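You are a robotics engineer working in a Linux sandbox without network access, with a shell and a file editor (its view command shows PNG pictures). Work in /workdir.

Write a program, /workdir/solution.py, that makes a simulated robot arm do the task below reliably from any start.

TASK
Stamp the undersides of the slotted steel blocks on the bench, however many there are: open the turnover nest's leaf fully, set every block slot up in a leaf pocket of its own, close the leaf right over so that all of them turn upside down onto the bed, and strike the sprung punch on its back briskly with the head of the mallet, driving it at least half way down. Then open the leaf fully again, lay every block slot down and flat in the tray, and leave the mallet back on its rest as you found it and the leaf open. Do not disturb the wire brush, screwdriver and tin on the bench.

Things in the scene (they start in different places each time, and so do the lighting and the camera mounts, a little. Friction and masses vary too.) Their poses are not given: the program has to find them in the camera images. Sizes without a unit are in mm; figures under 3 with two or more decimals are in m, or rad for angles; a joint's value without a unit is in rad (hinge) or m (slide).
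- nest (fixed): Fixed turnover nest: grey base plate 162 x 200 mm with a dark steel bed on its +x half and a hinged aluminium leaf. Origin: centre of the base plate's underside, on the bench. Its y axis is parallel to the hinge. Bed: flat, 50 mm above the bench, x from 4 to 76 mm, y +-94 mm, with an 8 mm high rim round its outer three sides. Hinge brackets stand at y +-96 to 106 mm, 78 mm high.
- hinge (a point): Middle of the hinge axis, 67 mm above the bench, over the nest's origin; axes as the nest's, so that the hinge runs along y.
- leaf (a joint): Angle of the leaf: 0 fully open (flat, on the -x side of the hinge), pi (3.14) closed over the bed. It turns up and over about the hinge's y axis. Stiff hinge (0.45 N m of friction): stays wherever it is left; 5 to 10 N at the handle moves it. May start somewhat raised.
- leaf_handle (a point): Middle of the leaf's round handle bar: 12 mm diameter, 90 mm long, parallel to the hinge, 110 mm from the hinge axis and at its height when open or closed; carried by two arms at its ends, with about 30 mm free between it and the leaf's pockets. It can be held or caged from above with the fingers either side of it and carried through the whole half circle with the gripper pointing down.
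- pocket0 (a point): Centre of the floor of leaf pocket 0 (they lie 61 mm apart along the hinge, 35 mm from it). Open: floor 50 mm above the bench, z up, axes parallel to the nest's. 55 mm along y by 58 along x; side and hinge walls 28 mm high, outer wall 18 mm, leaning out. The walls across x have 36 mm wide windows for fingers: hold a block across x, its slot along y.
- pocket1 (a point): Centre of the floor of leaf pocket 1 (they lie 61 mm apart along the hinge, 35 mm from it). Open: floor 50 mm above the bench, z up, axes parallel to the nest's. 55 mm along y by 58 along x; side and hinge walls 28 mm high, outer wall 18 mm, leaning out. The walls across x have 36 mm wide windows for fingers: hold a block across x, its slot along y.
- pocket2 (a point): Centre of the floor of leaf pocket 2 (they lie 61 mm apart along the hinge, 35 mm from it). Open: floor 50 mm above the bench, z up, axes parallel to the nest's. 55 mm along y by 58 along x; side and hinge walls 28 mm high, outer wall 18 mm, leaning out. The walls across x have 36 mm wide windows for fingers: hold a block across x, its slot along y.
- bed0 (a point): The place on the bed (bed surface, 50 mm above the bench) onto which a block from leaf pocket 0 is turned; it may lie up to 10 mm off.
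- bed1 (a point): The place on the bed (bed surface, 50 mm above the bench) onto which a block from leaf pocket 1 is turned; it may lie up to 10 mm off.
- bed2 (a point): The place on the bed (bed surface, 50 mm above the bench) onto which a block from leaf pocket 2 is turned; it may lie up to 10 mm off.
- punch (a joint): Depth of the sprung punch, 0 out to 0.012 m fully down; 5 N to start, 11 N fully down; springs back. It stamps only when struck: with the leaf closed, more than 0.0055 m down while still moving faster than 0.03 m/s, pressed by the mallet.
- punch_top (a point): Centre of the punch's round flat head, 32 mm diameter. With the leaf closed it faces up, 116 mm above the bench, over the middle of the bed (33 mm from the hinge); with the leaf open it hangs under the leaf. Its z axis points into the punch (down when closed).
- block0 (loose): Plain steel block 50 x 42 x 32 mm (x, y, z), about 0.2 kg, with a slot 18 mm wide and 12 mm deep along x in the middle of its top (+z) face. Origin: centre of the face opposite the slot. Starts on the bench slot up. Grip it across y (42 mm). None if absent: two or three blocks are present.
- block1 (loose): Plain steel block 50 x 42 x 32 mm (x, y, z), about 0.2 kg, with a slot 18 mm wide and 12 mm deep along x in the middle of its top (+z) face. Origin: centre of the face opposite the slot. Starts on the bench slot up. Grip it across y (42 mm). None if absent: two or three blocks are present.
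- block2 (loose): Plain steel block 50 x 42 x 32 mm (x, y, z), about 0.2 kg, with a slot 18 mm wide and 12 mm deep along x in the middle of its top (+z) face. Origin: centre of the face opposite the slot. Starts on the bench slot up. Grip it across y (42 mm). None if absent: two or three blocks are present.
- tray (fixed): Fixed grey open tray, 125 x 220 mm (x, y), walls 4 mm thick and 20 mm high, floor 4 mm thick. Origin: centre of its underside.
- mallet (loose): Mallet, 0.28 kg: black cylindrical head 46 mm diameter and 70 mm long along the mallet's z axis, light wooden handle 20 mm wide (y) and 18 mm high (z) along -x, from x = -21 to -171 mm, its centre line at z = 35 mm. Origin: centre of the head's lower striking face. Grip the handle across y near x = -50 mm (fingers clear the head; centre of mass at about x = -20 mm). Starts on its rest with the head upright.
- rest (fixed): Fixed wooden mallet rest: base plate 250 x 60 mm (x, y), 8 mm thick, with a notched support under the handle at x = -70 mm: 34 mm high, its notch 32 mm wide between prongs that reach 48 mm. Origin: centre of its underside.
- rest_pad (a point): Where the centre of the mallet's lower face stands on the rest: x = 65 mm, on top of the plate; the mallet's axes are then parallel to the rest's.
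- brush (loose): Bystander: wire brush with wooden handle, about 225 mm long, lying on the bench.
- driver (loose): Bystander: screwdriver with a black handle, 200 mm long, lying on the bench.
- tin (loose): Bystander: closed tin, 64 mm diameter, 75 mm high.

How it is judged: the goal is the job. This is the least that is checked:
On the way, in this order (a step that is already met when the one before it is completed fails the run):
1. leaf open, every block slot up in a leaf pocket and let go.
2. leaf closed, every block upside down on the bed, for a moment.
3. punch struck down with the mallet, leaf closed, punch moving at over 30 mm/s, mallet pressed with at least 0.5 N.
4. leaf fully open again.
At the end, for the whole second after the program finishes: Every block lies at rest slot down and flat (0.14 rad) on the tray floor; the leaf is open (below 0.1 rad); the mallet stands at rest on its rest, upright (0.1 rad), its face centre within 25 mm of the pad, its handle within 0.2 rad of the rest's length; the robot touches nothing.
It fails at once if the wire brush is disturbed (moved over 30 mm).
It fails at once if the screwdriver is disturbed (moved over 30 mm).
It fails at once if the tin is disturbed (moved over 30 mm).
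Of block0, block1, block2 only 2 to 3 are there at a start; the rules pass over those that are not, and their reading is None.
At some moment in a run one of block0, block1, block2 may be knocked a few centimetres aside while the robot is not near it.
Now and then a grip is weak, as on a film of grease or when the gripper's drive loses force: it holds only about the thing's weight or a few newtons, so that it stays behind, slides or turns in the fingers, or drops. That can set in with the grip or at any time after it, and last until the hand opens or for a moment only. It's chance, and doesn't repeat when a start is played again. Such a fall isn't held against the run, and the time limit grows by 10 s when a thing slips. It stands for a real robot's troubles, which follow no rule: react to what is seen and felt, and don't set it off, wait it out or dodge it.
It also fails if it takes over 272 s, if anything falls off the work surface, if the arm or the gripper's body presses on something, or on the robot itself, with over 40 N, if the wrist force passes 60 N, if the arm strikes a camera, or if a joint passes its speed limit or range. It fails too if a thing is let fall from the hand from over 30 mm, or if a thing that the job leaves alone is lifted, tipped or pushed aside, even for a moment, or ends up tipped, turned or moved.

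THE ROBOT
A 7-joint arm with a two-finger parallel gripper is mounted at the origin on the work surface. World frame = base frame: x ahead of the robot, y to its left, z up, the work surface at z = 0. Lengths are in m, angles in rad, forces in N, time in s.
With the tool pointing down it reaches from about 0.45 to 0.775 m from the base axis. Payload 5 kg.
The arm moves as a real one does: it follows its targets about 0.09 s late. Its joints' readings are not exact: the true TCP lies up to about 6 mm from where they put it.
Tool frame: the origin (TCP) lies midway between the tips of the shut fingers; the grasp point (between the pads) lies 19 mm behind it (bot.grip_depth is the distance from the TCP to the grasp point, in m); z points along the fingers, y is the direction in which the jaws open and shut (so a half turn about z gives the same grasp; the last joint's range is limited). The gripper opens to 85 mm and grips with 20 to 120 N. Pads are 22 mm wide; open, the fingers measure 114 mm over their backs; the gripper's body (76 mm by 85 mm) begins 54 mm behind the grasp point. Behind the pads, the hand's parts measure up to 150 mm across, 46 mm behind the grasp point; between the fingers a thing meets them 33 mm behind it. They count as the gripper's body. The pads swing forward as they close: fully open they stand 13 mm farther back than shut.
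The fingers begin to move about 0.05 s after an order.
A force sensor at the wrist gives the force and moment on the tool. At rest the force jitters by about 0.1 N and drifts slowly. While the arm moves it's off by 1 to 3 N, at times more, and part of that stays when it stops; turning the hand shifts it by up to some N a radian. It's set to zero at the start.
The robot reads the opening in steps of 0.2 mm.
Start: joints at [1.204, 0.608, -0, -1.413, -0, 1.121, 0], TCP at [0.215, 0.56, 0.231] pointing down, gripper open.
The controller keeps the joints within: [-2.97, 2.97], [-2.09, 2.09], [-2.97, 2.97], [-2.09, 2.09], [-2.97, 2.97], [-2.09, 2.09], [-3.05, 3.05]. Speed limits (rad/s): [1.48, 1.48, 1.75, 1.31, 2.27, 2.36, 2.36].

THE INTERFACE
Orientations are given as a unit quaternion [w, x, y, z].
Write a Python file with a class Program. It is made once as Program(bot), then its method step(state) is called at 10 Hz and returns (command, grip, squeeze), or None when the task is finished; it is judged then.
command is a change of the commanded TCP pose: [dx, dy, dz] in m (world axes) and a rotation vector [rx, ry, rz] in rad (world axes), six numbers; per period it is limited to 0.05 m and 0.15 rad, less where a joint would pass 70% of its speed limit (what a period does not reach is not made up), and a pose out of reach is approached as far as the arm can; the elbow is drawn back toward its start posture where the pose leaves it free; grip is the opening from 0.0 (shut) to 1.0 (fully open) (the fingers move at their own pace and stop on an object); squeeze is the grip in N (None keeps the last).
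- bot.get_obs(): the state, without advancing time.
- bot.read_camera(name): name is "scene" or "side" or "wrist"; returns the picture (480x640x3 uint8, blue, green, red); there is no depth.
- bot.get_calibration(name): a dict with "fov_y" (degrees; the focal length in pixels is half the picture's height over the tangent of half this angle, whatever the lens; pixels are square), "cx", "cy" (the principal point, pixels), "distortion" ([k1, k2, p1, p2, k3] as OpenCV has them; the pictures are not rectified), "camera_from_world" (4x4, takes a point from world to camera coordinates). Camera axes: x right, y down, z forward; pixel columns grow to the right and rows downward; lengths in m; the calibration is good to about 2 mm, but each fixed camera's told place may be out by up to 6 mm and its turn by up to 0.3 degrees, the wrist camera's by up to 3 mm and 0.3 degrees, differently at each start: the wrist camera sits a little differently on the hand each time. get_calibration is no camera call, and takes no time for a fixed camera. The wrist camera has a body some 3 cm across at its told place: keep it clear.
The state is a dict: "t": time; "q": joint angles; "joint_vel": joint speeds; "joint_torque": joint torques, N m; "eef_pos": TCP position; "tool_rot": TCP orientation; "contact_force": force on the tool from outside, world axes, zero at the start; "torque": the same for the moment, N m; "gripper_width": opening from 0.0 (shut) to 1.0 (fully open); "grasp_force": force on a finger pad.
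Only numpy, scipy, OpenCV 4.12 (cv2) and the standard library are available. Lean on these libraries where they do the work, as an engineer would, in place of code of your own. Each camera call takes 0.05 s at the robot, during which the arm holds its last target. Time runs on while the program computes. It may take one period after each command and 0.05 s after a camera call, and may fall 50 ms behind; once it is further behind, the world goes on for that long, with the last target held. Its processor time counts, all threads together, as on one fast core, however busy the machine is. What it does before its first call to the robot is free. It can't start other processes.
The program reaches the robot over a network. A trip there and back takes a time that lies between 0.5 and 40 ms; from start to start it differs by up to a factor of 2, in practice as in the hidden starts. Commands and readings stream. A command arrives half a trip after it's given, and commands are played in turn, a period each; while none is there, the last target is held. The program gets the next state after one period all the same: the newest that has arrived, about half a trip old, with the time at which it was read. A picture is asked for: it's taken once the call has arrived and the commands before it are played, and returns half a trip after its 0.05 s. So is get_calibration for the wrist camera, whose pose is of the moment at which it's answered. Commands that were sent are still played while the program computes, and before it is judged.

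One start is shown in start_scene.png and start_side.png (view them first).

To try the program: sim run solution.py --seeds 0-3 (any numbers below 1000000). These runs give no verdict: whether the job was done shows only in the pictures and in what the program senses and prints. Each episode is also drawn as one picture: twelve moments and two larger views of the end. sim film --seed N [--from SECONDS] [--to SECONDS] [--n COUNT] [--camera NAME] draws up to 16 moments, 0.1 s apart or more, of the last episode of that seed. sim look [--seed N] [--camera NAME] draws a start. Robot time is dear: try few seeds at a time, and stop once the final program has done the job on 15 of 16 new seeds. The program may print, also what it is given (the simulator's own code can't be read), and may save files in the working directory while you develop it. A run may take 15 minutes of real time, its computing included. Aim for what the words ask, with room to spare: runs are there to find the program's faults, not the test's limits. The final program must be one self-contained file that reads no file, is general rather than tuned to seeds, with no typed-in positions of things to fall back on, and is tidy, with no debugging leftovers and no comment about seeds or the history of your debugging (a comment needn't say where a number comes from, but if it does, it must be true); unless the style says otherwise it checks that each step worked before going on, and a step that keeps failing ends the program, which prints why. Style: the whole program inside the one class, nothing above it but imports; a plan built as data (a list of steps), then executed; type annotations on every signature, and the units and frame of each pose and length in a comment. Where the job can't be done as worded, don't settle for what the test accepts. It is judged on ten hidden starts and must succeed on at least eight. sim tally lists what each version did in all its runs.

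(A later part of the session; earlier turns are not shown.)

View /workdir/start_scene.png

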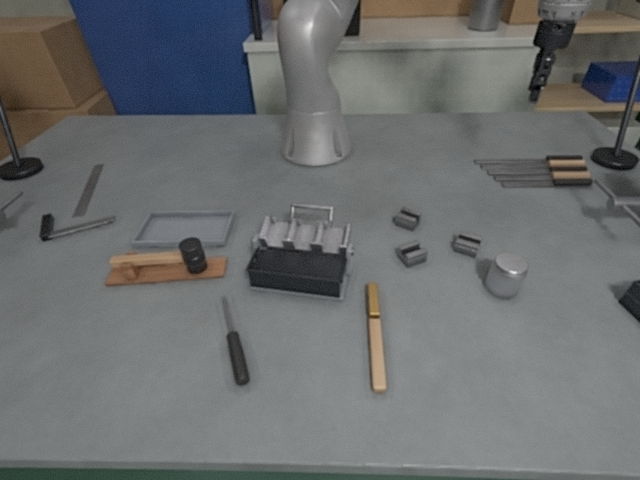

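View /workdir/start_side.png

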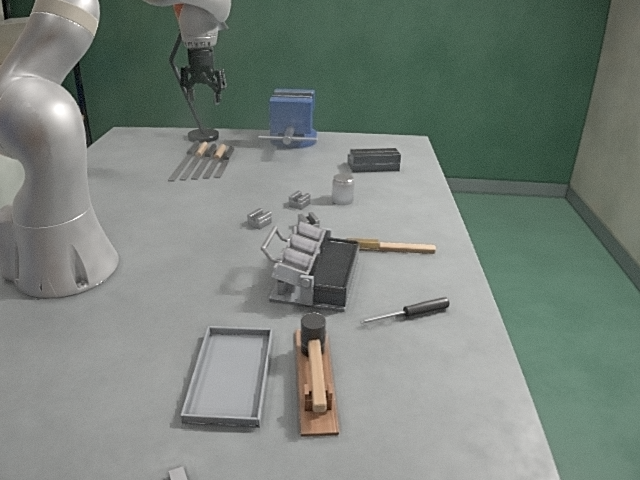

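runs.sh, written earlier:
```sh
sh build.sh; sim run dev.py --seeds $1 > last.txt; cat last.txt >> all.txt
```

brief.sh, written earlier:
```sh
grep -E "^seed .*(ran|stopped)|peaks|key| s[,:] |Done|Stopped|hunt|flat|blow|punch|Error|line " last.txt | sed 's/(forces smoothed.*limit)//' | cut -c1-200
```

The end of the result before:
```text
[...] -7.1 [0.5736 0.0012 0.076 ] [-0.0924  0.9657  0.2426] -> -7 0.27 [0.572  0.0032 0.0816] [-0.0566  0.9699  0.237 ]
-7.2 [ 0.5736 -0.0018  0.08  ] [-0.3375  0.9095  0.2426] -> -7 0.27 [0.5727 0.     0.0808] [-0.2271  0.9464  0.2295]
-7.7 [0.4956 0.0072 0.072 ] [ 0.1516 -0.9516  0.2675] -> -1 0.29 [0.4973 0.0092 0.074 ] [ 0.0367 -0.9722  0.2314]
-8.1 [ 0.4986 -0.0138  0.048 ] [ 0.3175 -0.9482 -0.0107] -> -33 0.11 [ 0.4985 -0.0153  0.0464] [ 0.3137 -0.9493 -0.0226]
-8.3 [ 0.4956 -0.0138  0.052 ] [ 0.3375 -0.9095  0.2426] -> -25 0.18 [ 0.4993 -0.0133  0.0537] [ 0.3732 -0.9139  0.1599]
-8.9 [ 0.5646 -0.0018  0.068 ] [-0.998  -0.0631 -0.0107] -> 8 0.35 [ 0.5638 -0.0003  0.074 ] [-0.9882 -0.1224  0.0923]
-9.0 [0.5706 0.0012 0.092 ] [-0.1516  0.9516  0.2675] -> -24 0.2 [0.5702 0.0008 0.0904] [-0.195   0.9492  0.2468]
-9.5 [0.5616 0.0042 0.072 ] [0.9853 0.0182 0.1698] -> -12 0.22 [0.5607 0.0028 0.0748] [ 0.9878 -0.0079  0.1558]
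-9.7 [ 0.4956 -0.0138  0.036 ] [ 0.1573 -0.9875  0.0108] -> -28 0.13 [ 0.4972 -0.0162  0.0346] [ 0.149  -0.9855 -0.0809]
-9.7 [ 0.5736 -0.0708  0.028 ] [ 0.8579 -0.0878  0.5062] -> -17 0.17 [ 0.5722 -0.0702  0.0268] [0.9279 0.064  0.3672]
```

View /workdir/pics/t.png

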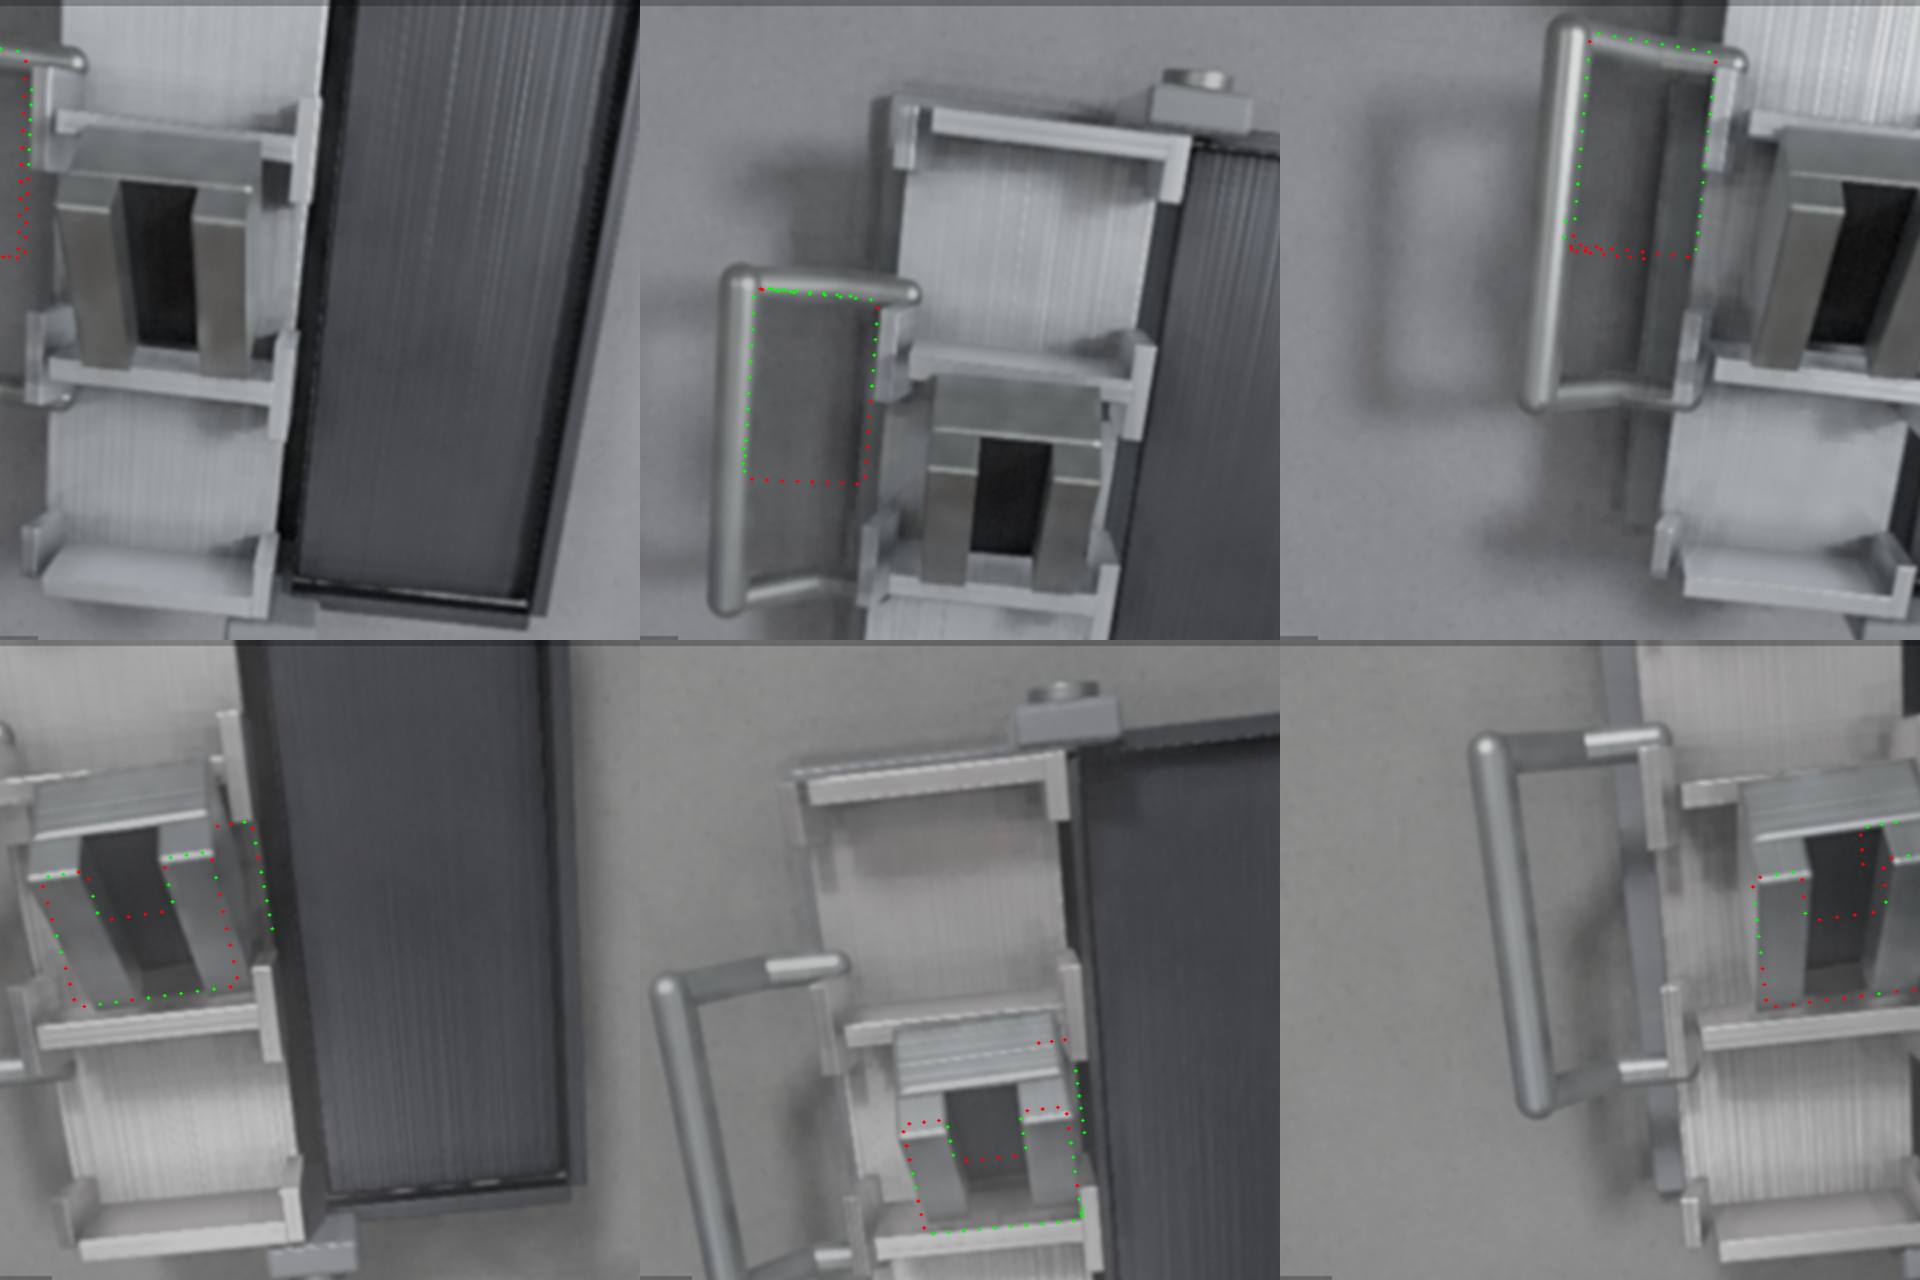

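```bash
cd /workdir; python3 - <<'E'
from ed import *
between('c_vision.py',"    def search_tilted(","    def plan_field(",'''    def search_tilted(self, last: Thing, views: Sequence[View], turns: Sequence[np.ndarray],
                      grid: np.ndarray) -> list[Thing]:
        """For each of the `turns` (world rotation vectors, rad) of a thing's `last` pose, the
        place among `grid` (world points, m) where the pictures support it best; best first."""
        shrink, pad = 3, 120  # pixels per cell; cells round the picture
        centre, prepared = grid.mean(0), []
        for view in views:
            maps = np.array([cv2.dilate(support, np.ones((4, 4)))[1::shrink, 1::shrink]
                             for support in self.by_direction(view.field * view.clear[..., None])])
            maps = np.maximum(maps, 0) ** 2
            cells = np.clip(self.project(view.matrix, grid) // shrink, 0, maps.shape[:0:-1])
            low, cells = cells.min(0).astype(int), (cells - cells.min(0)).astype(int)
            size = cells.max(0) + 1
            prepared.append((view._replace(clear=np.ones_like(view.clear)),
                             np.pad(maps, ((0, 0), (pad, pad), (pad, pad))), low + pad, size,
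                             cells[:, 1] * size[0] + cells[:, 0]))
        places = []
        for turn in turns:
            pose = self.frame(centre, turn)
            pose[:3, :3] = pose[:3, :3] @ last.pose[:3, :3]
            votes = np.zeros(len(grid), np.float32)
            for view, maps, low, (width, height), index in prepared:
                _, pixels, normals, _ = self.visible_edges(replace(last, pose=pose), view)
                shifts = np.round((pixels - self.project(view.matrix, centre)) / shrink)
                bins = np.round(np.arctan2(normals[:, 1], normals[:, 0]) * 16 / np.pi) % 16
                tally = np.zeros((height, width), np.float32)
                for (x, y), k in zip(np.clip(shifts, 1 - pad, pad - 1).astype(int) + low,
                                     bins.astype(int)):
                    tally += maps[k, y:y + height, x:x + width]
                votes += tally.ravel()[index] - 0.3 * len(bins)
            pose[:3, 3] = grid[votes.argmax()]
            places.append(replace(last, pose=pose, evidence=float(votes.max())))
        return self.ranked(places)

''')
s=open('t5.py').read()
s=s.replace("t=time.time(); pl=P.search_tilted(last,vs,turns,oth);","""t=time.time(); o=np.arange(-.06,.061,.002); grid=np.stack(np.meshgrid(c[0]+o,c[1]+o,np.arange(.062,.11,.003)),-1).reshape(-1,3); r=P.clearance(grid,oth); grid=grid[(r>.008)&(r<.034)]; pl=P.search_tilted(last,vs,turns,grid);""").replace("pl[:30]","pl[:14]")
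open('t5.py','w').write(s)
E
OMP_NUM_THREADS=1 python3 t5.py
```

View /workdir/pics/t.png

```text
363 0.6966915130615234
0.23630285263061523
121.2 [0.547  0.0439 0.083 ] [0.4935 0.0576 0.8678] -> 90 0.53 [0.5466 0.0421 0.0818] [0.5314 0.0071 0.8471]
95.5 [0.547  0.0419 0.083 ] [0.2553 0.0298 0.9664] -> 22 0.37 [0.5469 0.0427 0.0817] [ 0.2902 -0.0084  0.9569]
86.8 [0.561  0.0479 0.083 ] [-0.1117  0.9571  0.2675] -> -6 0.27 [0.5595 0.0477 0.0883] [-0.098   0.9516  0.2912]
86.6 [0.561  0.0439 0.077 ] [0.1381 0.9536 0.2675] -> 6 0.33 [0.5605 0.0428 0.0768] [0.2464 0.9193 0.3068]
86.4 [0.559  0.0319 0.086 ] [-0.354   0.8962  0.2675] -> 11 0.34 [0.5578 0.0315 0.0832] [-0.2326  0.9338  0.2719]
85.5 [0.559  0.0439 0.08  ] [0.3246 0.9142 0.2426] -> 18 0.37 [0.5582 0.0434 0.0778] [0.3331 0.9247 0.184 ]
81.3 [0.551  0.0459 0.083 ] [ 0.5164 -0.187   0.8357] -> -16 0.26 [0.5501 0.0446 0.0829] [ 0.4411 -0.1796  0.8793]
78.9 [0.559  0.0419 0.08  ] [0.0787 0.9669 0.2426] -> -4 0.28 [0.5589 0.0421 0.0781] [0.1582 0.9587 0.2365]
71.5 [0.551  0.0399 0.077 ] [ 0.2819 -0.223   0.9332] -> -7 0.28 [0.551  0.0408 0.0807] [ 0.371  -0.251   0.8941]
64.4 [0.547  0.0399 0.077 ] [0. 0. 1.] -> 4 0.31 [0.5468 0.0384 0.0797] [ 0.0865 -0.0128  0.9962]
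64.0 [0.561  0.0459 0.071 ] [-0.1726  0.9547  0.2426] -> 9 0.34 [0.5599 0.0438 0.0682] [-0.2558  0.9521  0.1676]
60.1 [0.555  0.0459 0.08  ] [ 0.2095 -0.9778 -0.0107] -> 11 0.35 [0.5547 0.0469 0.0817] [ 0.125  -0.9918 -0.0251]
59.8 [0.553  0.0339 0.08  ] [-0.4708  0.5613  0.6806] -> -47 0.18 [0.5531 0.0336 0.0767] [-0.4584  0.532   0.7119]
59.8 [0.553  0.0439 0.089 ] [ 0.0489  0.9987 -0.0107] -> -1 0.3 [0.552  0.0453 0.0869] [ 0.2205  0.9741 -0.0497]
363 0.6636362075805664
0.2203676700592041
119.5 [0.5616 0.0052 0.083 ] [ 0.4943 -0.0506  0.8678] -> 24 0.36 [0.5611 0.0039 0.0814] [ 0.554  -0.043   0.8314]
76.2 [0.5616 0.0072 0.083 ] [ 0.2557 -0.0262  0.9664] -> -4 0.29 [0.5606 0.0064 0.0828] [ 0.3197 -0.0474  0.9463]
74.5 [ 0.5756 -0.0588  0.062 ] [-0.0631  0.998  -0.0107] -> 4 0.33 [ 0.5766 -0.0604  0.0634] [-0.2309  0.9726  0.0286]
73.4 [0.5696 0.0052 0.071 ] [ 0.1956  0.9806 -0.0107] -> 16 0.38 [0.5694 0.0048 0.0701] [0.2666 0.9622 0.0565]
71.7 [0.5576 0.0032 0.08  ] [0.5137 0.1943 0.8357] -> 60 0.46 [0.5598 0.0049 0.081 ] [0.6398 0.0163 0.7684]
69.3 [ 0.5656 -0.0088  0.08  ] [-0.3443  0.8078  0.4784] -> 11 0.34 [ 0.5658 -0.0071  0.0792] [-0.2129  0.8575  0.4684]
68.8 [ 0.5656 -0.0028  0.089 ] [-0.1597  0.715   0.6806] -> -13 0.26 [ 0.5649 -0.0034  0.0875] [-0.0942  0.7375  0.6687]
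66.8 [ 0.5636 -0.0008  0.092 ] [-0.1251  0.8692  0.4784] -> -13 0.26 [ 0.5637 -0.0022  0.0901] [-0.0691  0.8988  0.4329]
66.6 [ 0.5756 -0.0688  0.062 ] [-0.3375  0.9095  0.2426] -> -1 0.29 [ 0.5753 -0.0682  0.0606] [-0.0938  0.9832  0.1563]
65.1 [ 0.5496 -0.0688  0.071 ] [-0.3413 -0.9011  0.2675] -> -11 0.26 [ 0.5478 -0.0671  0.0703] [-0.1319 -0.9499  0.2833]
62.6 [ 0.5736 -0.0028  0.068 ] [-0.0924  0.9657  0.2426] -> 1 0.3 [ 0.5727 -0.0009  0.071 ] [0.0536 0.9631 0.2637]
61.3 [0.5616 0.0012 0.08  ] [0. 0. 1.] -> -3 0.29 [0.561  0.0001 0.0834] [-0.1186 -0.0282  0.9925]
60.8 [ 0.5716 -0.0068  0.083 ] [-0.3175  0.9482 -0.0107] -> 13 0.36 [ 0.5716 -0.0071  0.0791] [-0.2556  0.9655  0.0499]
60.0 [ 0.5476 -0.0628  0.062 ] [-0.0982 -0.9585  0.2675] -> 3 0.31 [ 0.5471 -0.0627  0.0661] [-0.2341 -0.9301  0.2831]
```

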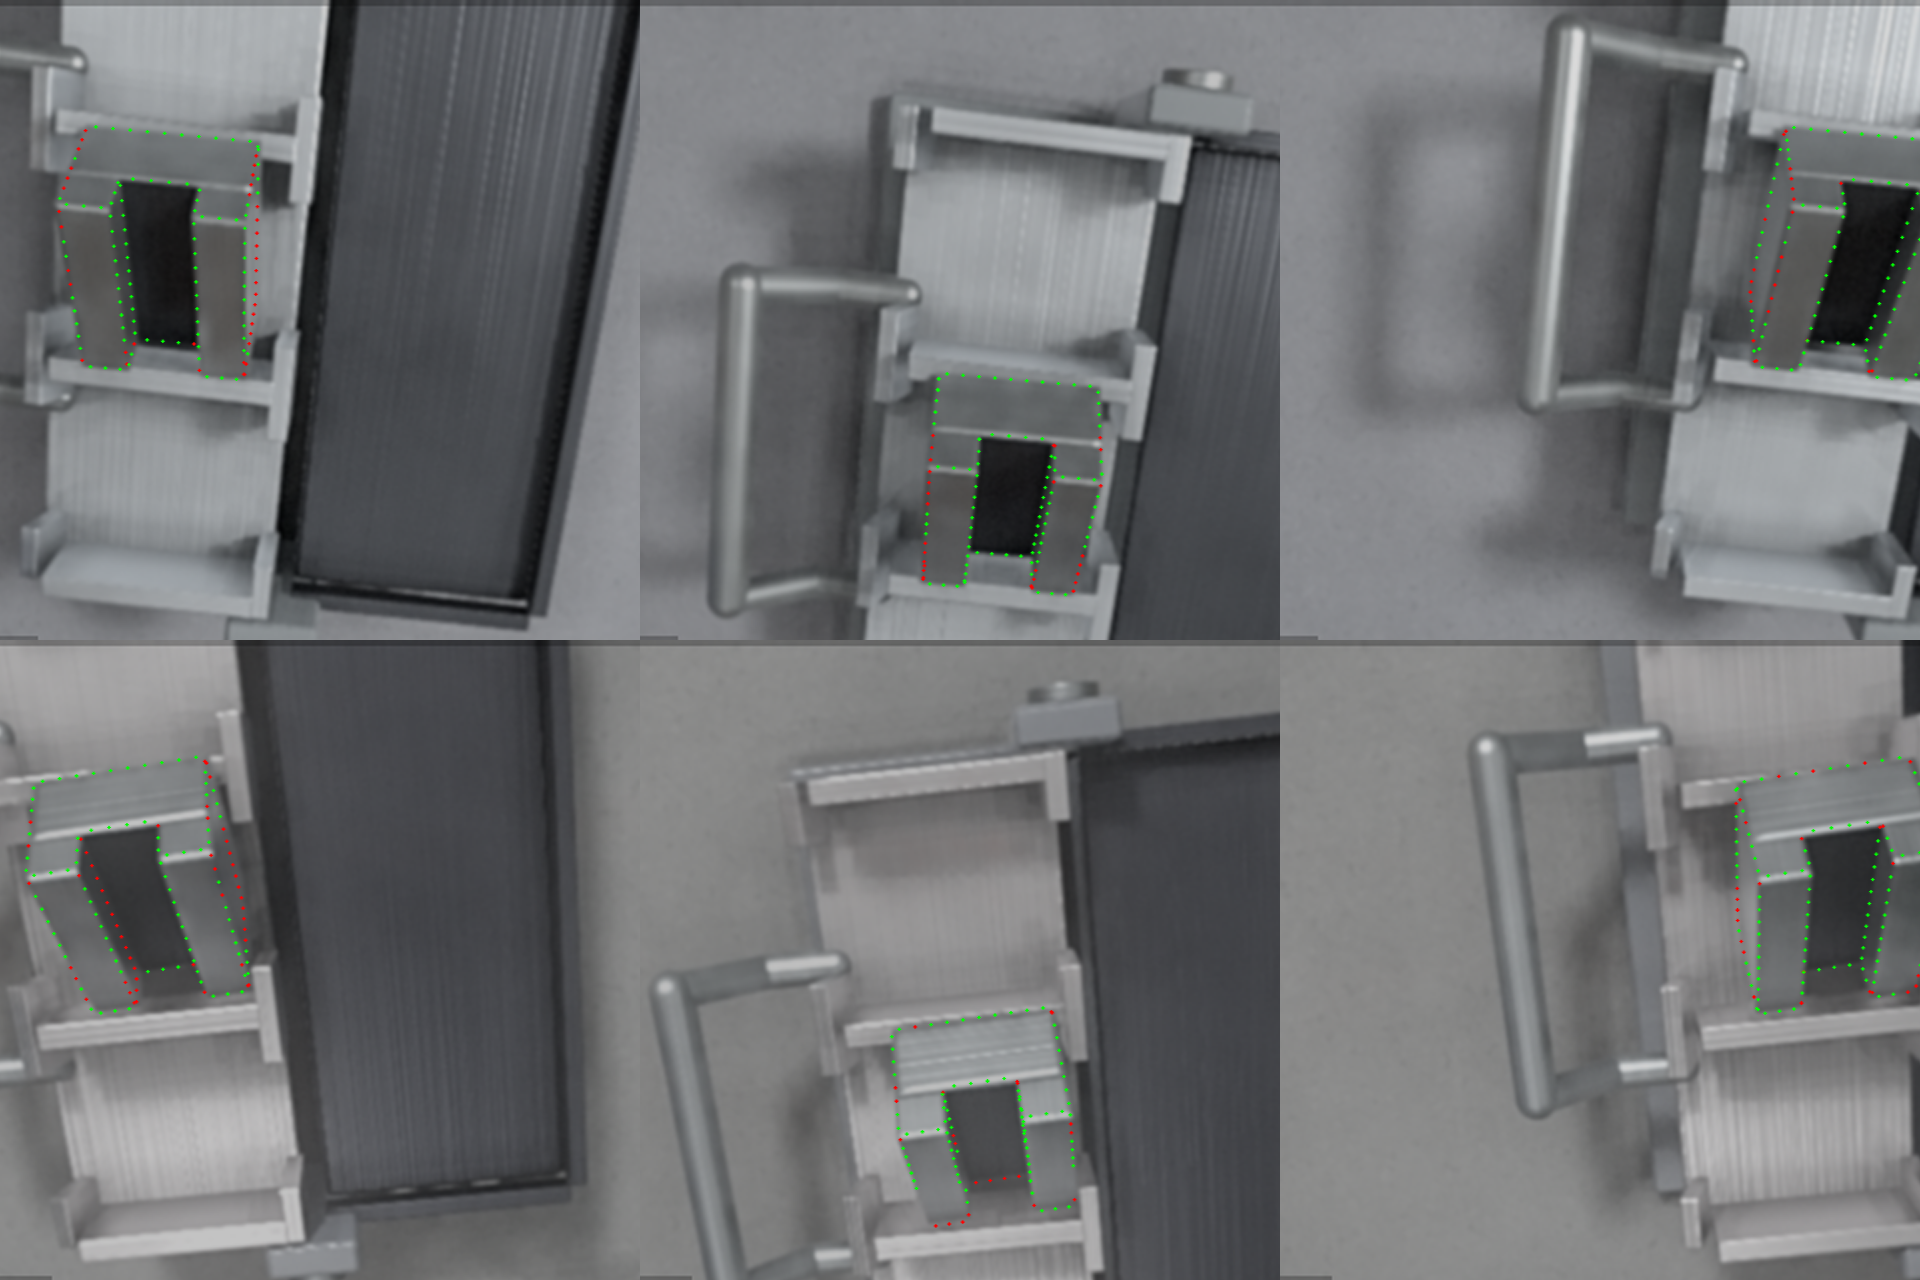

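```bash
cd /workdir; python3 - <<'E'
from ed import *
between('e_task.py',"    def fit_fallen(","    def has_room",'''    def fit_fallen(self, last: Thing, views: Sequence[View], lies: Sequence[np.ndarray],
                   others: Sequence[Thing], step: float, gap: float) -> Thing:
        """The likeliest pose of a thing that fell near where it was `last` known.

        `lies` are the ways in which it may lie level, as world poses over the origin. If none
        fits well, tilts in steps of `step` (rad) are tried, with the thing's origin at least
        `gap` (m) from the bench and the `others`.
        """
        places = []
        for lie in lies:
            found = self.search(replace(last, pose=lie), views, last.pose[:2, 3], (0.11, 0.11),
                                np.arange(0, 2 * np.pi, 0.08), 8)
            places += [place for place in found if self.has_room(place, others, 0.008)][:2]
        fits = [self.fit(place, views, self.SETTLE, (7, 4, 2, 2), others) for place in places]
        fits = self.ranked([fit for fit in fits if self.has_room(fit, others, 0.006)])
        self.note("hunt", fits)
        if not fits or fits[0].score < 0.6:
            tilts = [(x, y, 0) for x, y in itertools.product(range(-6, 7), repeat=2)
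                     if np.hypot(x, y) < 6.2]
            turns = [(Rotation.from_rotvec(step * np.array(tilt))
                      * Rotation.from_rotvec((0, 0, step * yaw))).as_rotvec()
                     for tilt in tilts for yaw in range(-2, 3)]
            bands = [(0.0, 0.055)]  # heights of the origin, world, m
            if self.apart(last.pose, self.nest.pose) < 0.19:
                bands.append((0.055, 0.125))
            offsets, places = np.arange(-0.066, 0.067, 0.002), []
            for band in bands:
                grid = np.stack(np.meshgrid(last.pose[0, 3] + offsets, last.pose[1, 3] + offsets,
                                            np.arange(*band, 0.003)), axis=-1).reshape(-1, 3)
                room = self.clearance(grid, others)
                grid = grid[(room > gap) & (room < gap + 0.024)]
                if len(grid):
                    places += self.search_tilted(last, views, turns, grid)[:8]
            tilted = self.ranked([self.fit(place, views, self.TUMBLE, (7, 4, 3, 2), others)
                                  for place in places])
            tilted = [self.polish(fit, views, others, step / 2) for fit in tilted[:4]]
            self.note("hunt tilted", self.ranked(tilted))
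            # A tilt always fits a little better, so it is believed only if it fits clearly better.
            fits = self.ranked(fits + [replace(fit, evidence=0.75 * fit.evidence) for fit in tilted
                                       if self.has_room(fit, others, 0.006)])
        if not fits or fits[0].score < self.SEEN or fits[0].evidence < 25:
            raise self.Fault("it can't be found")
        return replace(fits[0], doubtful=True)

    def polish(self, thing: Thing, views: Sequence[View], others: Sequence[Thing],
               nudge: float) -> Thing:
        """Refits a thing from poses turned by `nudge` (rad) either way, and keeps the best."""
        for turn in nudge * np.vstack([np.eye(3), -np.eye(3)] * 2):
            trial = replace(thing, pose=thing.pose @ self.frame(rotvec=turn))
            thing = self.ranked([thing, self.fit(trial, views, self.TUMBLE, (6, 4, 2), others)])[0]
        return thing

''')
sub('a_head.py',"beyond what chance gives\n","beyond what chance gives\n        doubtful: bool = False  # found after a fall, so to be approached by feel\n")
f='f_blocks.py'
sub(f,"lies, self.surroundings(number))","lies, self.surroundings(number),\n                                              0.26, 0.01)")
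sub(f,"levels = (0, self.DECK_Z, 0.078) if self.apart(block.pose, self.nest.pose) < 0.2 else (0,)","levels = [0.002] + [self.DECK_Z] * (self.apart(block.pose, self.nest.pose) < 0.19)")
sub(f,"self.close_on(self.block_grasp(block.pose, 1), 0.042, 22)","self.close_on(block, self.block_grasp(block.pose, 1), 0.042, 22)")
sub(f,"template = replace(block, pose=self.frame((0, 0, height),\n                                                  (np.pi * (block.pose[2, 2] < 0), 0, 0)))","template = self.Thing(block.shapes, self.frame((0, 0, height),\n                                                       (np.pi * (block.pose[2, 2] < 0), 0, 0)))")
f='g_mallet.py'
between(f,"        levels = (0.005","        self.unsure = False",'''        levels = [0.006] + [0.092] * (self.apart(self.mallet.pose, self.nest.pose) < 0.19)
        lies = [self.frame((0, 0, self.nest.pose[2, 3] + level), (0, pitch, 0))
                for level in levels for pitch in (0, -0.16)]  # level, or down on its handle's end
        self.mallet = self.fit_fallen(self.mallet, views, lies, [self.nest, self.tray], 0.11, -0.004)
''')
sub(f,"replace(self.mallet, pose=start.pose)","self.Thing(self.mallet.shapes, start.pose)")
sub(f,"        if not self.unsure:\n","        if not self.unsure and self.mallet.pose[2, 2] > 0.999:\n")
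between('e_task.py',"    def close_on(","        in_hand = np",'''    def close_on(self, thing: Thing, grasp: np.ndarray, width: float, squeeze: float) -> Motion:
        """Goes to the world TCP pose `grasp` and grips a thing `width` (m) wide."""
        self.opening = width + (0.011 if width > 0.03 else 0.02)
        yield from self.move(grasp @ self.frame((0, 0, -0.035)))
        if not thing.doubtful:
            yield from self.move(grasp, speed=0.08)
        elif (yield from self.descend(grasp, 0.011, 5, self.state["contact_force"])):
            raise self.Fault("the fingers met something")
        yield from self.grip(width, squeeze)

    def pick_up(self, thing: Thing, grasp: np.ndarray, width: float, squeeze: float) -> Motion:
        """Grips a thing (see close_on), lifts it a little and sees that it came along."""
        yield from self.close_on(thing, grasp, width, squeeze)
''')
E
sh runs.sh 7,9; sh brief.sh; grep -E " (touch|held)" last.txt | cut -c1-210
```

```text
seed 7: ran (77.36 s, 10.68 s of it while the program computed)
  peaks : {'wrist_N': 34.67, 'joint_speed': 0.54}
    key 68646
    24.6 s: INJECT at [-0.035  0.039  0.12 ]
    25 s, 'set block 0 in its pocket': the thing slipped out of the fingers.
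    30.4 #12 hunt | [558.3, 34.5, 73.9] y1.48 up[0.0, 0.0, -1.0] a0.000 s0.40 | [636.7, 98.2, 67.3] y-1.61 up a0.000 s0.34 | [540.5, 41.4, 73.6] y3.09 up[-1.0, 0.0, 0.0] a0.000 s0.28
    30.4 #12 hunt tilted | [546.9, 42.0, 81.7] y1.49 up[0.56, -0.01, 0.83] a0.000 s0.55 | [546.9, 42.0, 81.7] y1.49 up[0.56, -0.01, 0.83] a0.000 s0.55 | [559.1, 42.7, 72.6] y1.54 up[0.32, 0.93, 0.15] 
    53.4 s: INJECT at [-0.131  0.112  0.119]
    54 s, 'set block 1 in its pocket': the thing slipped out of the fingers.
    59.0 #21 hunt | [475.0, 122.3, 18.0] y-2.20 up a0.000 s0.75 | [475.1, 122.3, 17.8] y0.94 up[0.0, 0.0, -1.0] a0.000 s0.70 | [450.7, 139.5, 16.9] y-2.19 up a0.000 s0.40
    61 s, 'set block 1 in its pocket': the hand ran into something.
    66.1 #25 hunt | [474.8, 122.1, 17.5] y-2.20 up a0.000 s0.70 | [474.9, 122.4, 18.1] y-2.20 up[0.0, 0.0, -1.0] a0.000 s0.59 | [450.8, 139.6, 17.6] y0.95 up a0.000 s0.36
    68 s, 'set block 1 in its pocket': the hand ran into something.
    73.5 #29 hunt | [474.8, 122.1, 17.5] y-2.20 up a0.000 s0.70 | [474.9, 122.4, 18.1] y-2.20 up[0.0, 0.0, -1.0] a0.000 s0.59 | [450.7, 139.6, 17.6] y-2.20 up a0.000 s0.35
    75 s, 'set block 1 in its pocket': the hand ran into something.
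    Stopped: 'set block 1 in its pocket' failed 4 times; last, the hand ran into something.
seed 9: ran (128.44 s, 14.53 s of it while the program computed)
  peaks : {'wrist_N': 20.75, 'joint_speed': 0.58}
    key 76896
    25.7 s: INJECT at [-0.022  0.043  0.12 ]
    26 s, 'set block 0 in its pocket': the thing slipped out of the fingers.
    31.5 #12 hunt | [564.3, -5.3, 64.1] y-3.03 up[0.0, 0.0, -1.0] a0.000 s0.41 | [566.7, -65.6, 65.0] y-3.05 up[0.0, 0.0, -1.0] a0.000 s0.40 | [561.4, -5.7, 78.3] y1.69 up[-1.0, 0.0, 0.0] a0.000 s0.34
    31.5 #12 hunt tilted | [560.4, 4.8, 80.9] y1.72 up[0.67, -0.01, 0.74] a0.000 s0.52 | [560.0, 4.3, 81.3] y1.71 up[0.57, 0.01, 0.82] a0.000 s0.37 | [569.2, 5.2, 70.5] y1.70 up[0.34, 0.94, 0.06] a0.0
    55.2 s: INJECT at [-0.066  0.123  0.121]
    56 s, 'set block 1 in its pocket': the thing slipped out of the fingers.
    60.9 #21 hunt | [444.0, 122.7, 21.7] y-0.83 up[0.0, 1.0, 0.0] a0.000 s0.56 | [447.8, 126.3, 27.5] y-0.82 up a0.000 s0.42 | [447.8, 126.2, 26.8] y-0.82 up[0.0, 0.0, -1.0] a0.000 s0.46
    60.9 #21 hunt tilted | [500.8, 10.2, 48.2] y1.71 up[-0.13, 0.99, 0.04] a0.000 s0.44 | [494.2, 3.8, 49.3] y1.85 up[-0.36, -0.84, 0.4] a0.000 s0.43 | [494.2, 3.8, 49.4] y1.85 up[-0.36, -0.84, 0.39] 
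    71 s: setting block 1 down to grip it afresh.
    83.6 #26 hunt | [378.0, 401.8, 18.6] y0.79 up a0.000 s0.77 | [475.0, 419.0, 18.0] y1.30 up a0.000 s0.66 | [377.9, 401.7, 18.4] y-2.36 up[0.0, 0.0, -1.0] a0.000 s0.68
    106.0 s: INJECT at [-0.049  0.205  0.122]
    106 s, 'set block 2 in its pocket': the thing slipped out of the fingers.
    111.8 #35 hunt | [525.1, 173.4, 17.0] y1.64 up a0.000 s0.67 | [525.1, 173.3, 16.4] y-1.51 up[0.0, 0.0, -1.0] a0.000 s0.65 | [536.4, 173.8, 17.0] y1.64 up a0.000 s0.35
    Done: 3 blocks stamped in 127 s.
    23.3 #8 held | [569.5, 251.2, 30.4] y1.92 up[-0.02, 0.0, 1.0] a0.000 s0.48 | [569.0, 252.8, 32.7] y1.92 up a0.000 s0.57 | [569.4, 251.3, 29.6] y1.92 up a0.000 s0.81
    40.6 #13 held | [547.1, 43.1, 91.9] y1.48 up[0.55, -0.01, 0.84] a0.000 s0.50 | [547.2, 43.5, 95.4] y1.48 up[0.55, -0.01, 0.84] a0.000 s0.62 | [546.9, 42.0, 93.7] y1.49 up[0.56, -0.01, 0.83] a0.000 s0.55
    42.0 #14 held | [539.3, -20.3, 105.9] y1.46 up[-0.02, 0.0, 1.0] a0.000 s0.47 | [539.8, -17.7, 109.7] y1.46 up[0.02, 0.0, 1.0] a0.000 s0.59 | [539.3, -20.2, 106.3] y1.46 up a0.000 s0.55
    45.4 #14 touch -0.0014
    52.4 #17 held | [421.0, 225.8, 29.5] y1.29 up[-0.02, 0.0, 1.0] a0.000 s0.51 | [421.4, 227.1, 31.4] y1.29 up a0.000 s0.62 | [420.8, 225.9, 29.7] y1.29 up a0.000 s0.74
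    24.2 #8 held | [567.2, 257.6, 31.0] y0.97 up a0.000 s0.52 | [567.6, 258.3, 32.1] y0.97 up a0.000 s0.53 | [567.3, 257.6, 29.7] y0.97 up a0.000 s0.84
    42.0 #13 held | [560.1, 6.8, 90.7] y1.72 up[0.68, -0.01, 0.74] a0.000 s0.50 | [560.1, 5.1, 94.9] y1.72 up[0.65, -0.01, 0.76] a0.000 s0.49 | [560.3, 4.8, 92.8] y1.72 up[0.67, -0.01, 0.74] a0.000 s0.52
    43.5 #14 held | [561.4, -59.7, 105.5] y1.67 up[0.02, 0.0, 1.0] a0.000 s0.56 | [561.0, -58.2, 109.4] y1.67 up[0.02, 0.0, 1.0] a0.000 s0.64 | [561.2, -59.9, 105.2] y1.67 up a0.000 s0.52
    46.8 #14 touch -0.0009
    54.0 #17 held | [456.3, 269.2, 30.8] y1.00 up[-0.01, 0.0, 1.0] a0.000 s0.50 | [456.8, 270.0, 32.0] y1.00 up a0.000 s0.55 | [456.5, 269.2, 29.7] y1.00 up a0.000 s0.84
    71.3 #22 held | [444.1, 122.8, 36.3] y-0.83 up[-0.0, 1.0, -0.02] a0.000 s0.65 | [445.2, 123.7, 37.9] y-0.83 up[-0.0, 1.0, -0.04] a0.000 s0.64 | [443.9, 122.6, 33.7] y-0.83 up[-0.0, 1.0, 0.0] a0.000 s0.56
    76.5 #23 held | [390.0, 389.6, 41.9] y0.79 up[-0.0, 0.65, 0.76] a0.000 s0.72 | [389.4, 389.9, 42.0] y0.79 up[-0.0, 0.65, 0.76] a0.000 s0.75 | [389.9, 390.0, 42.0] y0.79 up[-0.0, 0.66, 0.75] a0.000 s0.56
    77.8 #23 touch 0.0020
    90.5 #27 held | [377.9, 401.7, 31.2] y0.79 up a0.000 s0.56 | [378.5, 402.4, 32.4] y0.79 up a0.000 s0.61 | [378.0, 401.7, 30.6] y0.79 up a0.000 s0.77
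    93.5 #28 held | [555.2, 0.8, 104.2] y1.67 up[0.04, 0.0, 1.0] a0.000 s0.61 | [554.8, 1.8, 107.1] y1.67 up[0.03, 0.0, 1.0] a0.000 s0.66 | [554.9, 0.6, 105.2] y1.67 up a0.000 s0.77
    97.0 #28 touch 0.0014
    104.4 #31 held | [475.2, 419.4, 31.4] y1.30 up a0.000 s0.43 | [475.6, 420.4, 32.9] y1.30 up a0.000 s0.48 | [475.5, 419.4, 29.7] y1.30 up a0.000 s0.63
    118.4 #36 held | [525.0, 173.3, 31.5] y1.64 up[-0.02, 0.0, 1.0] a0.000 s0.47 | [525.0, 173.6, 31.9] y1.64 up a0.000 s0.48 | [525.0, 173.4, 29.0] y1.64 up a0.000 s0.67
    119.8 #37 held | [548.7, 61.5, 104.1] y1.67 up[0.02, 0.0, 1.0] a0.000 s0.48 | [548.6, 62.5, 106.4] y1.67 up[0.02, 0.0, 1.0] a0.000 s0.58 | [548.7, 61.4, 105.3] y1.67 up a0.000 s0.67
    123.3 #37 touch 0.0009
```

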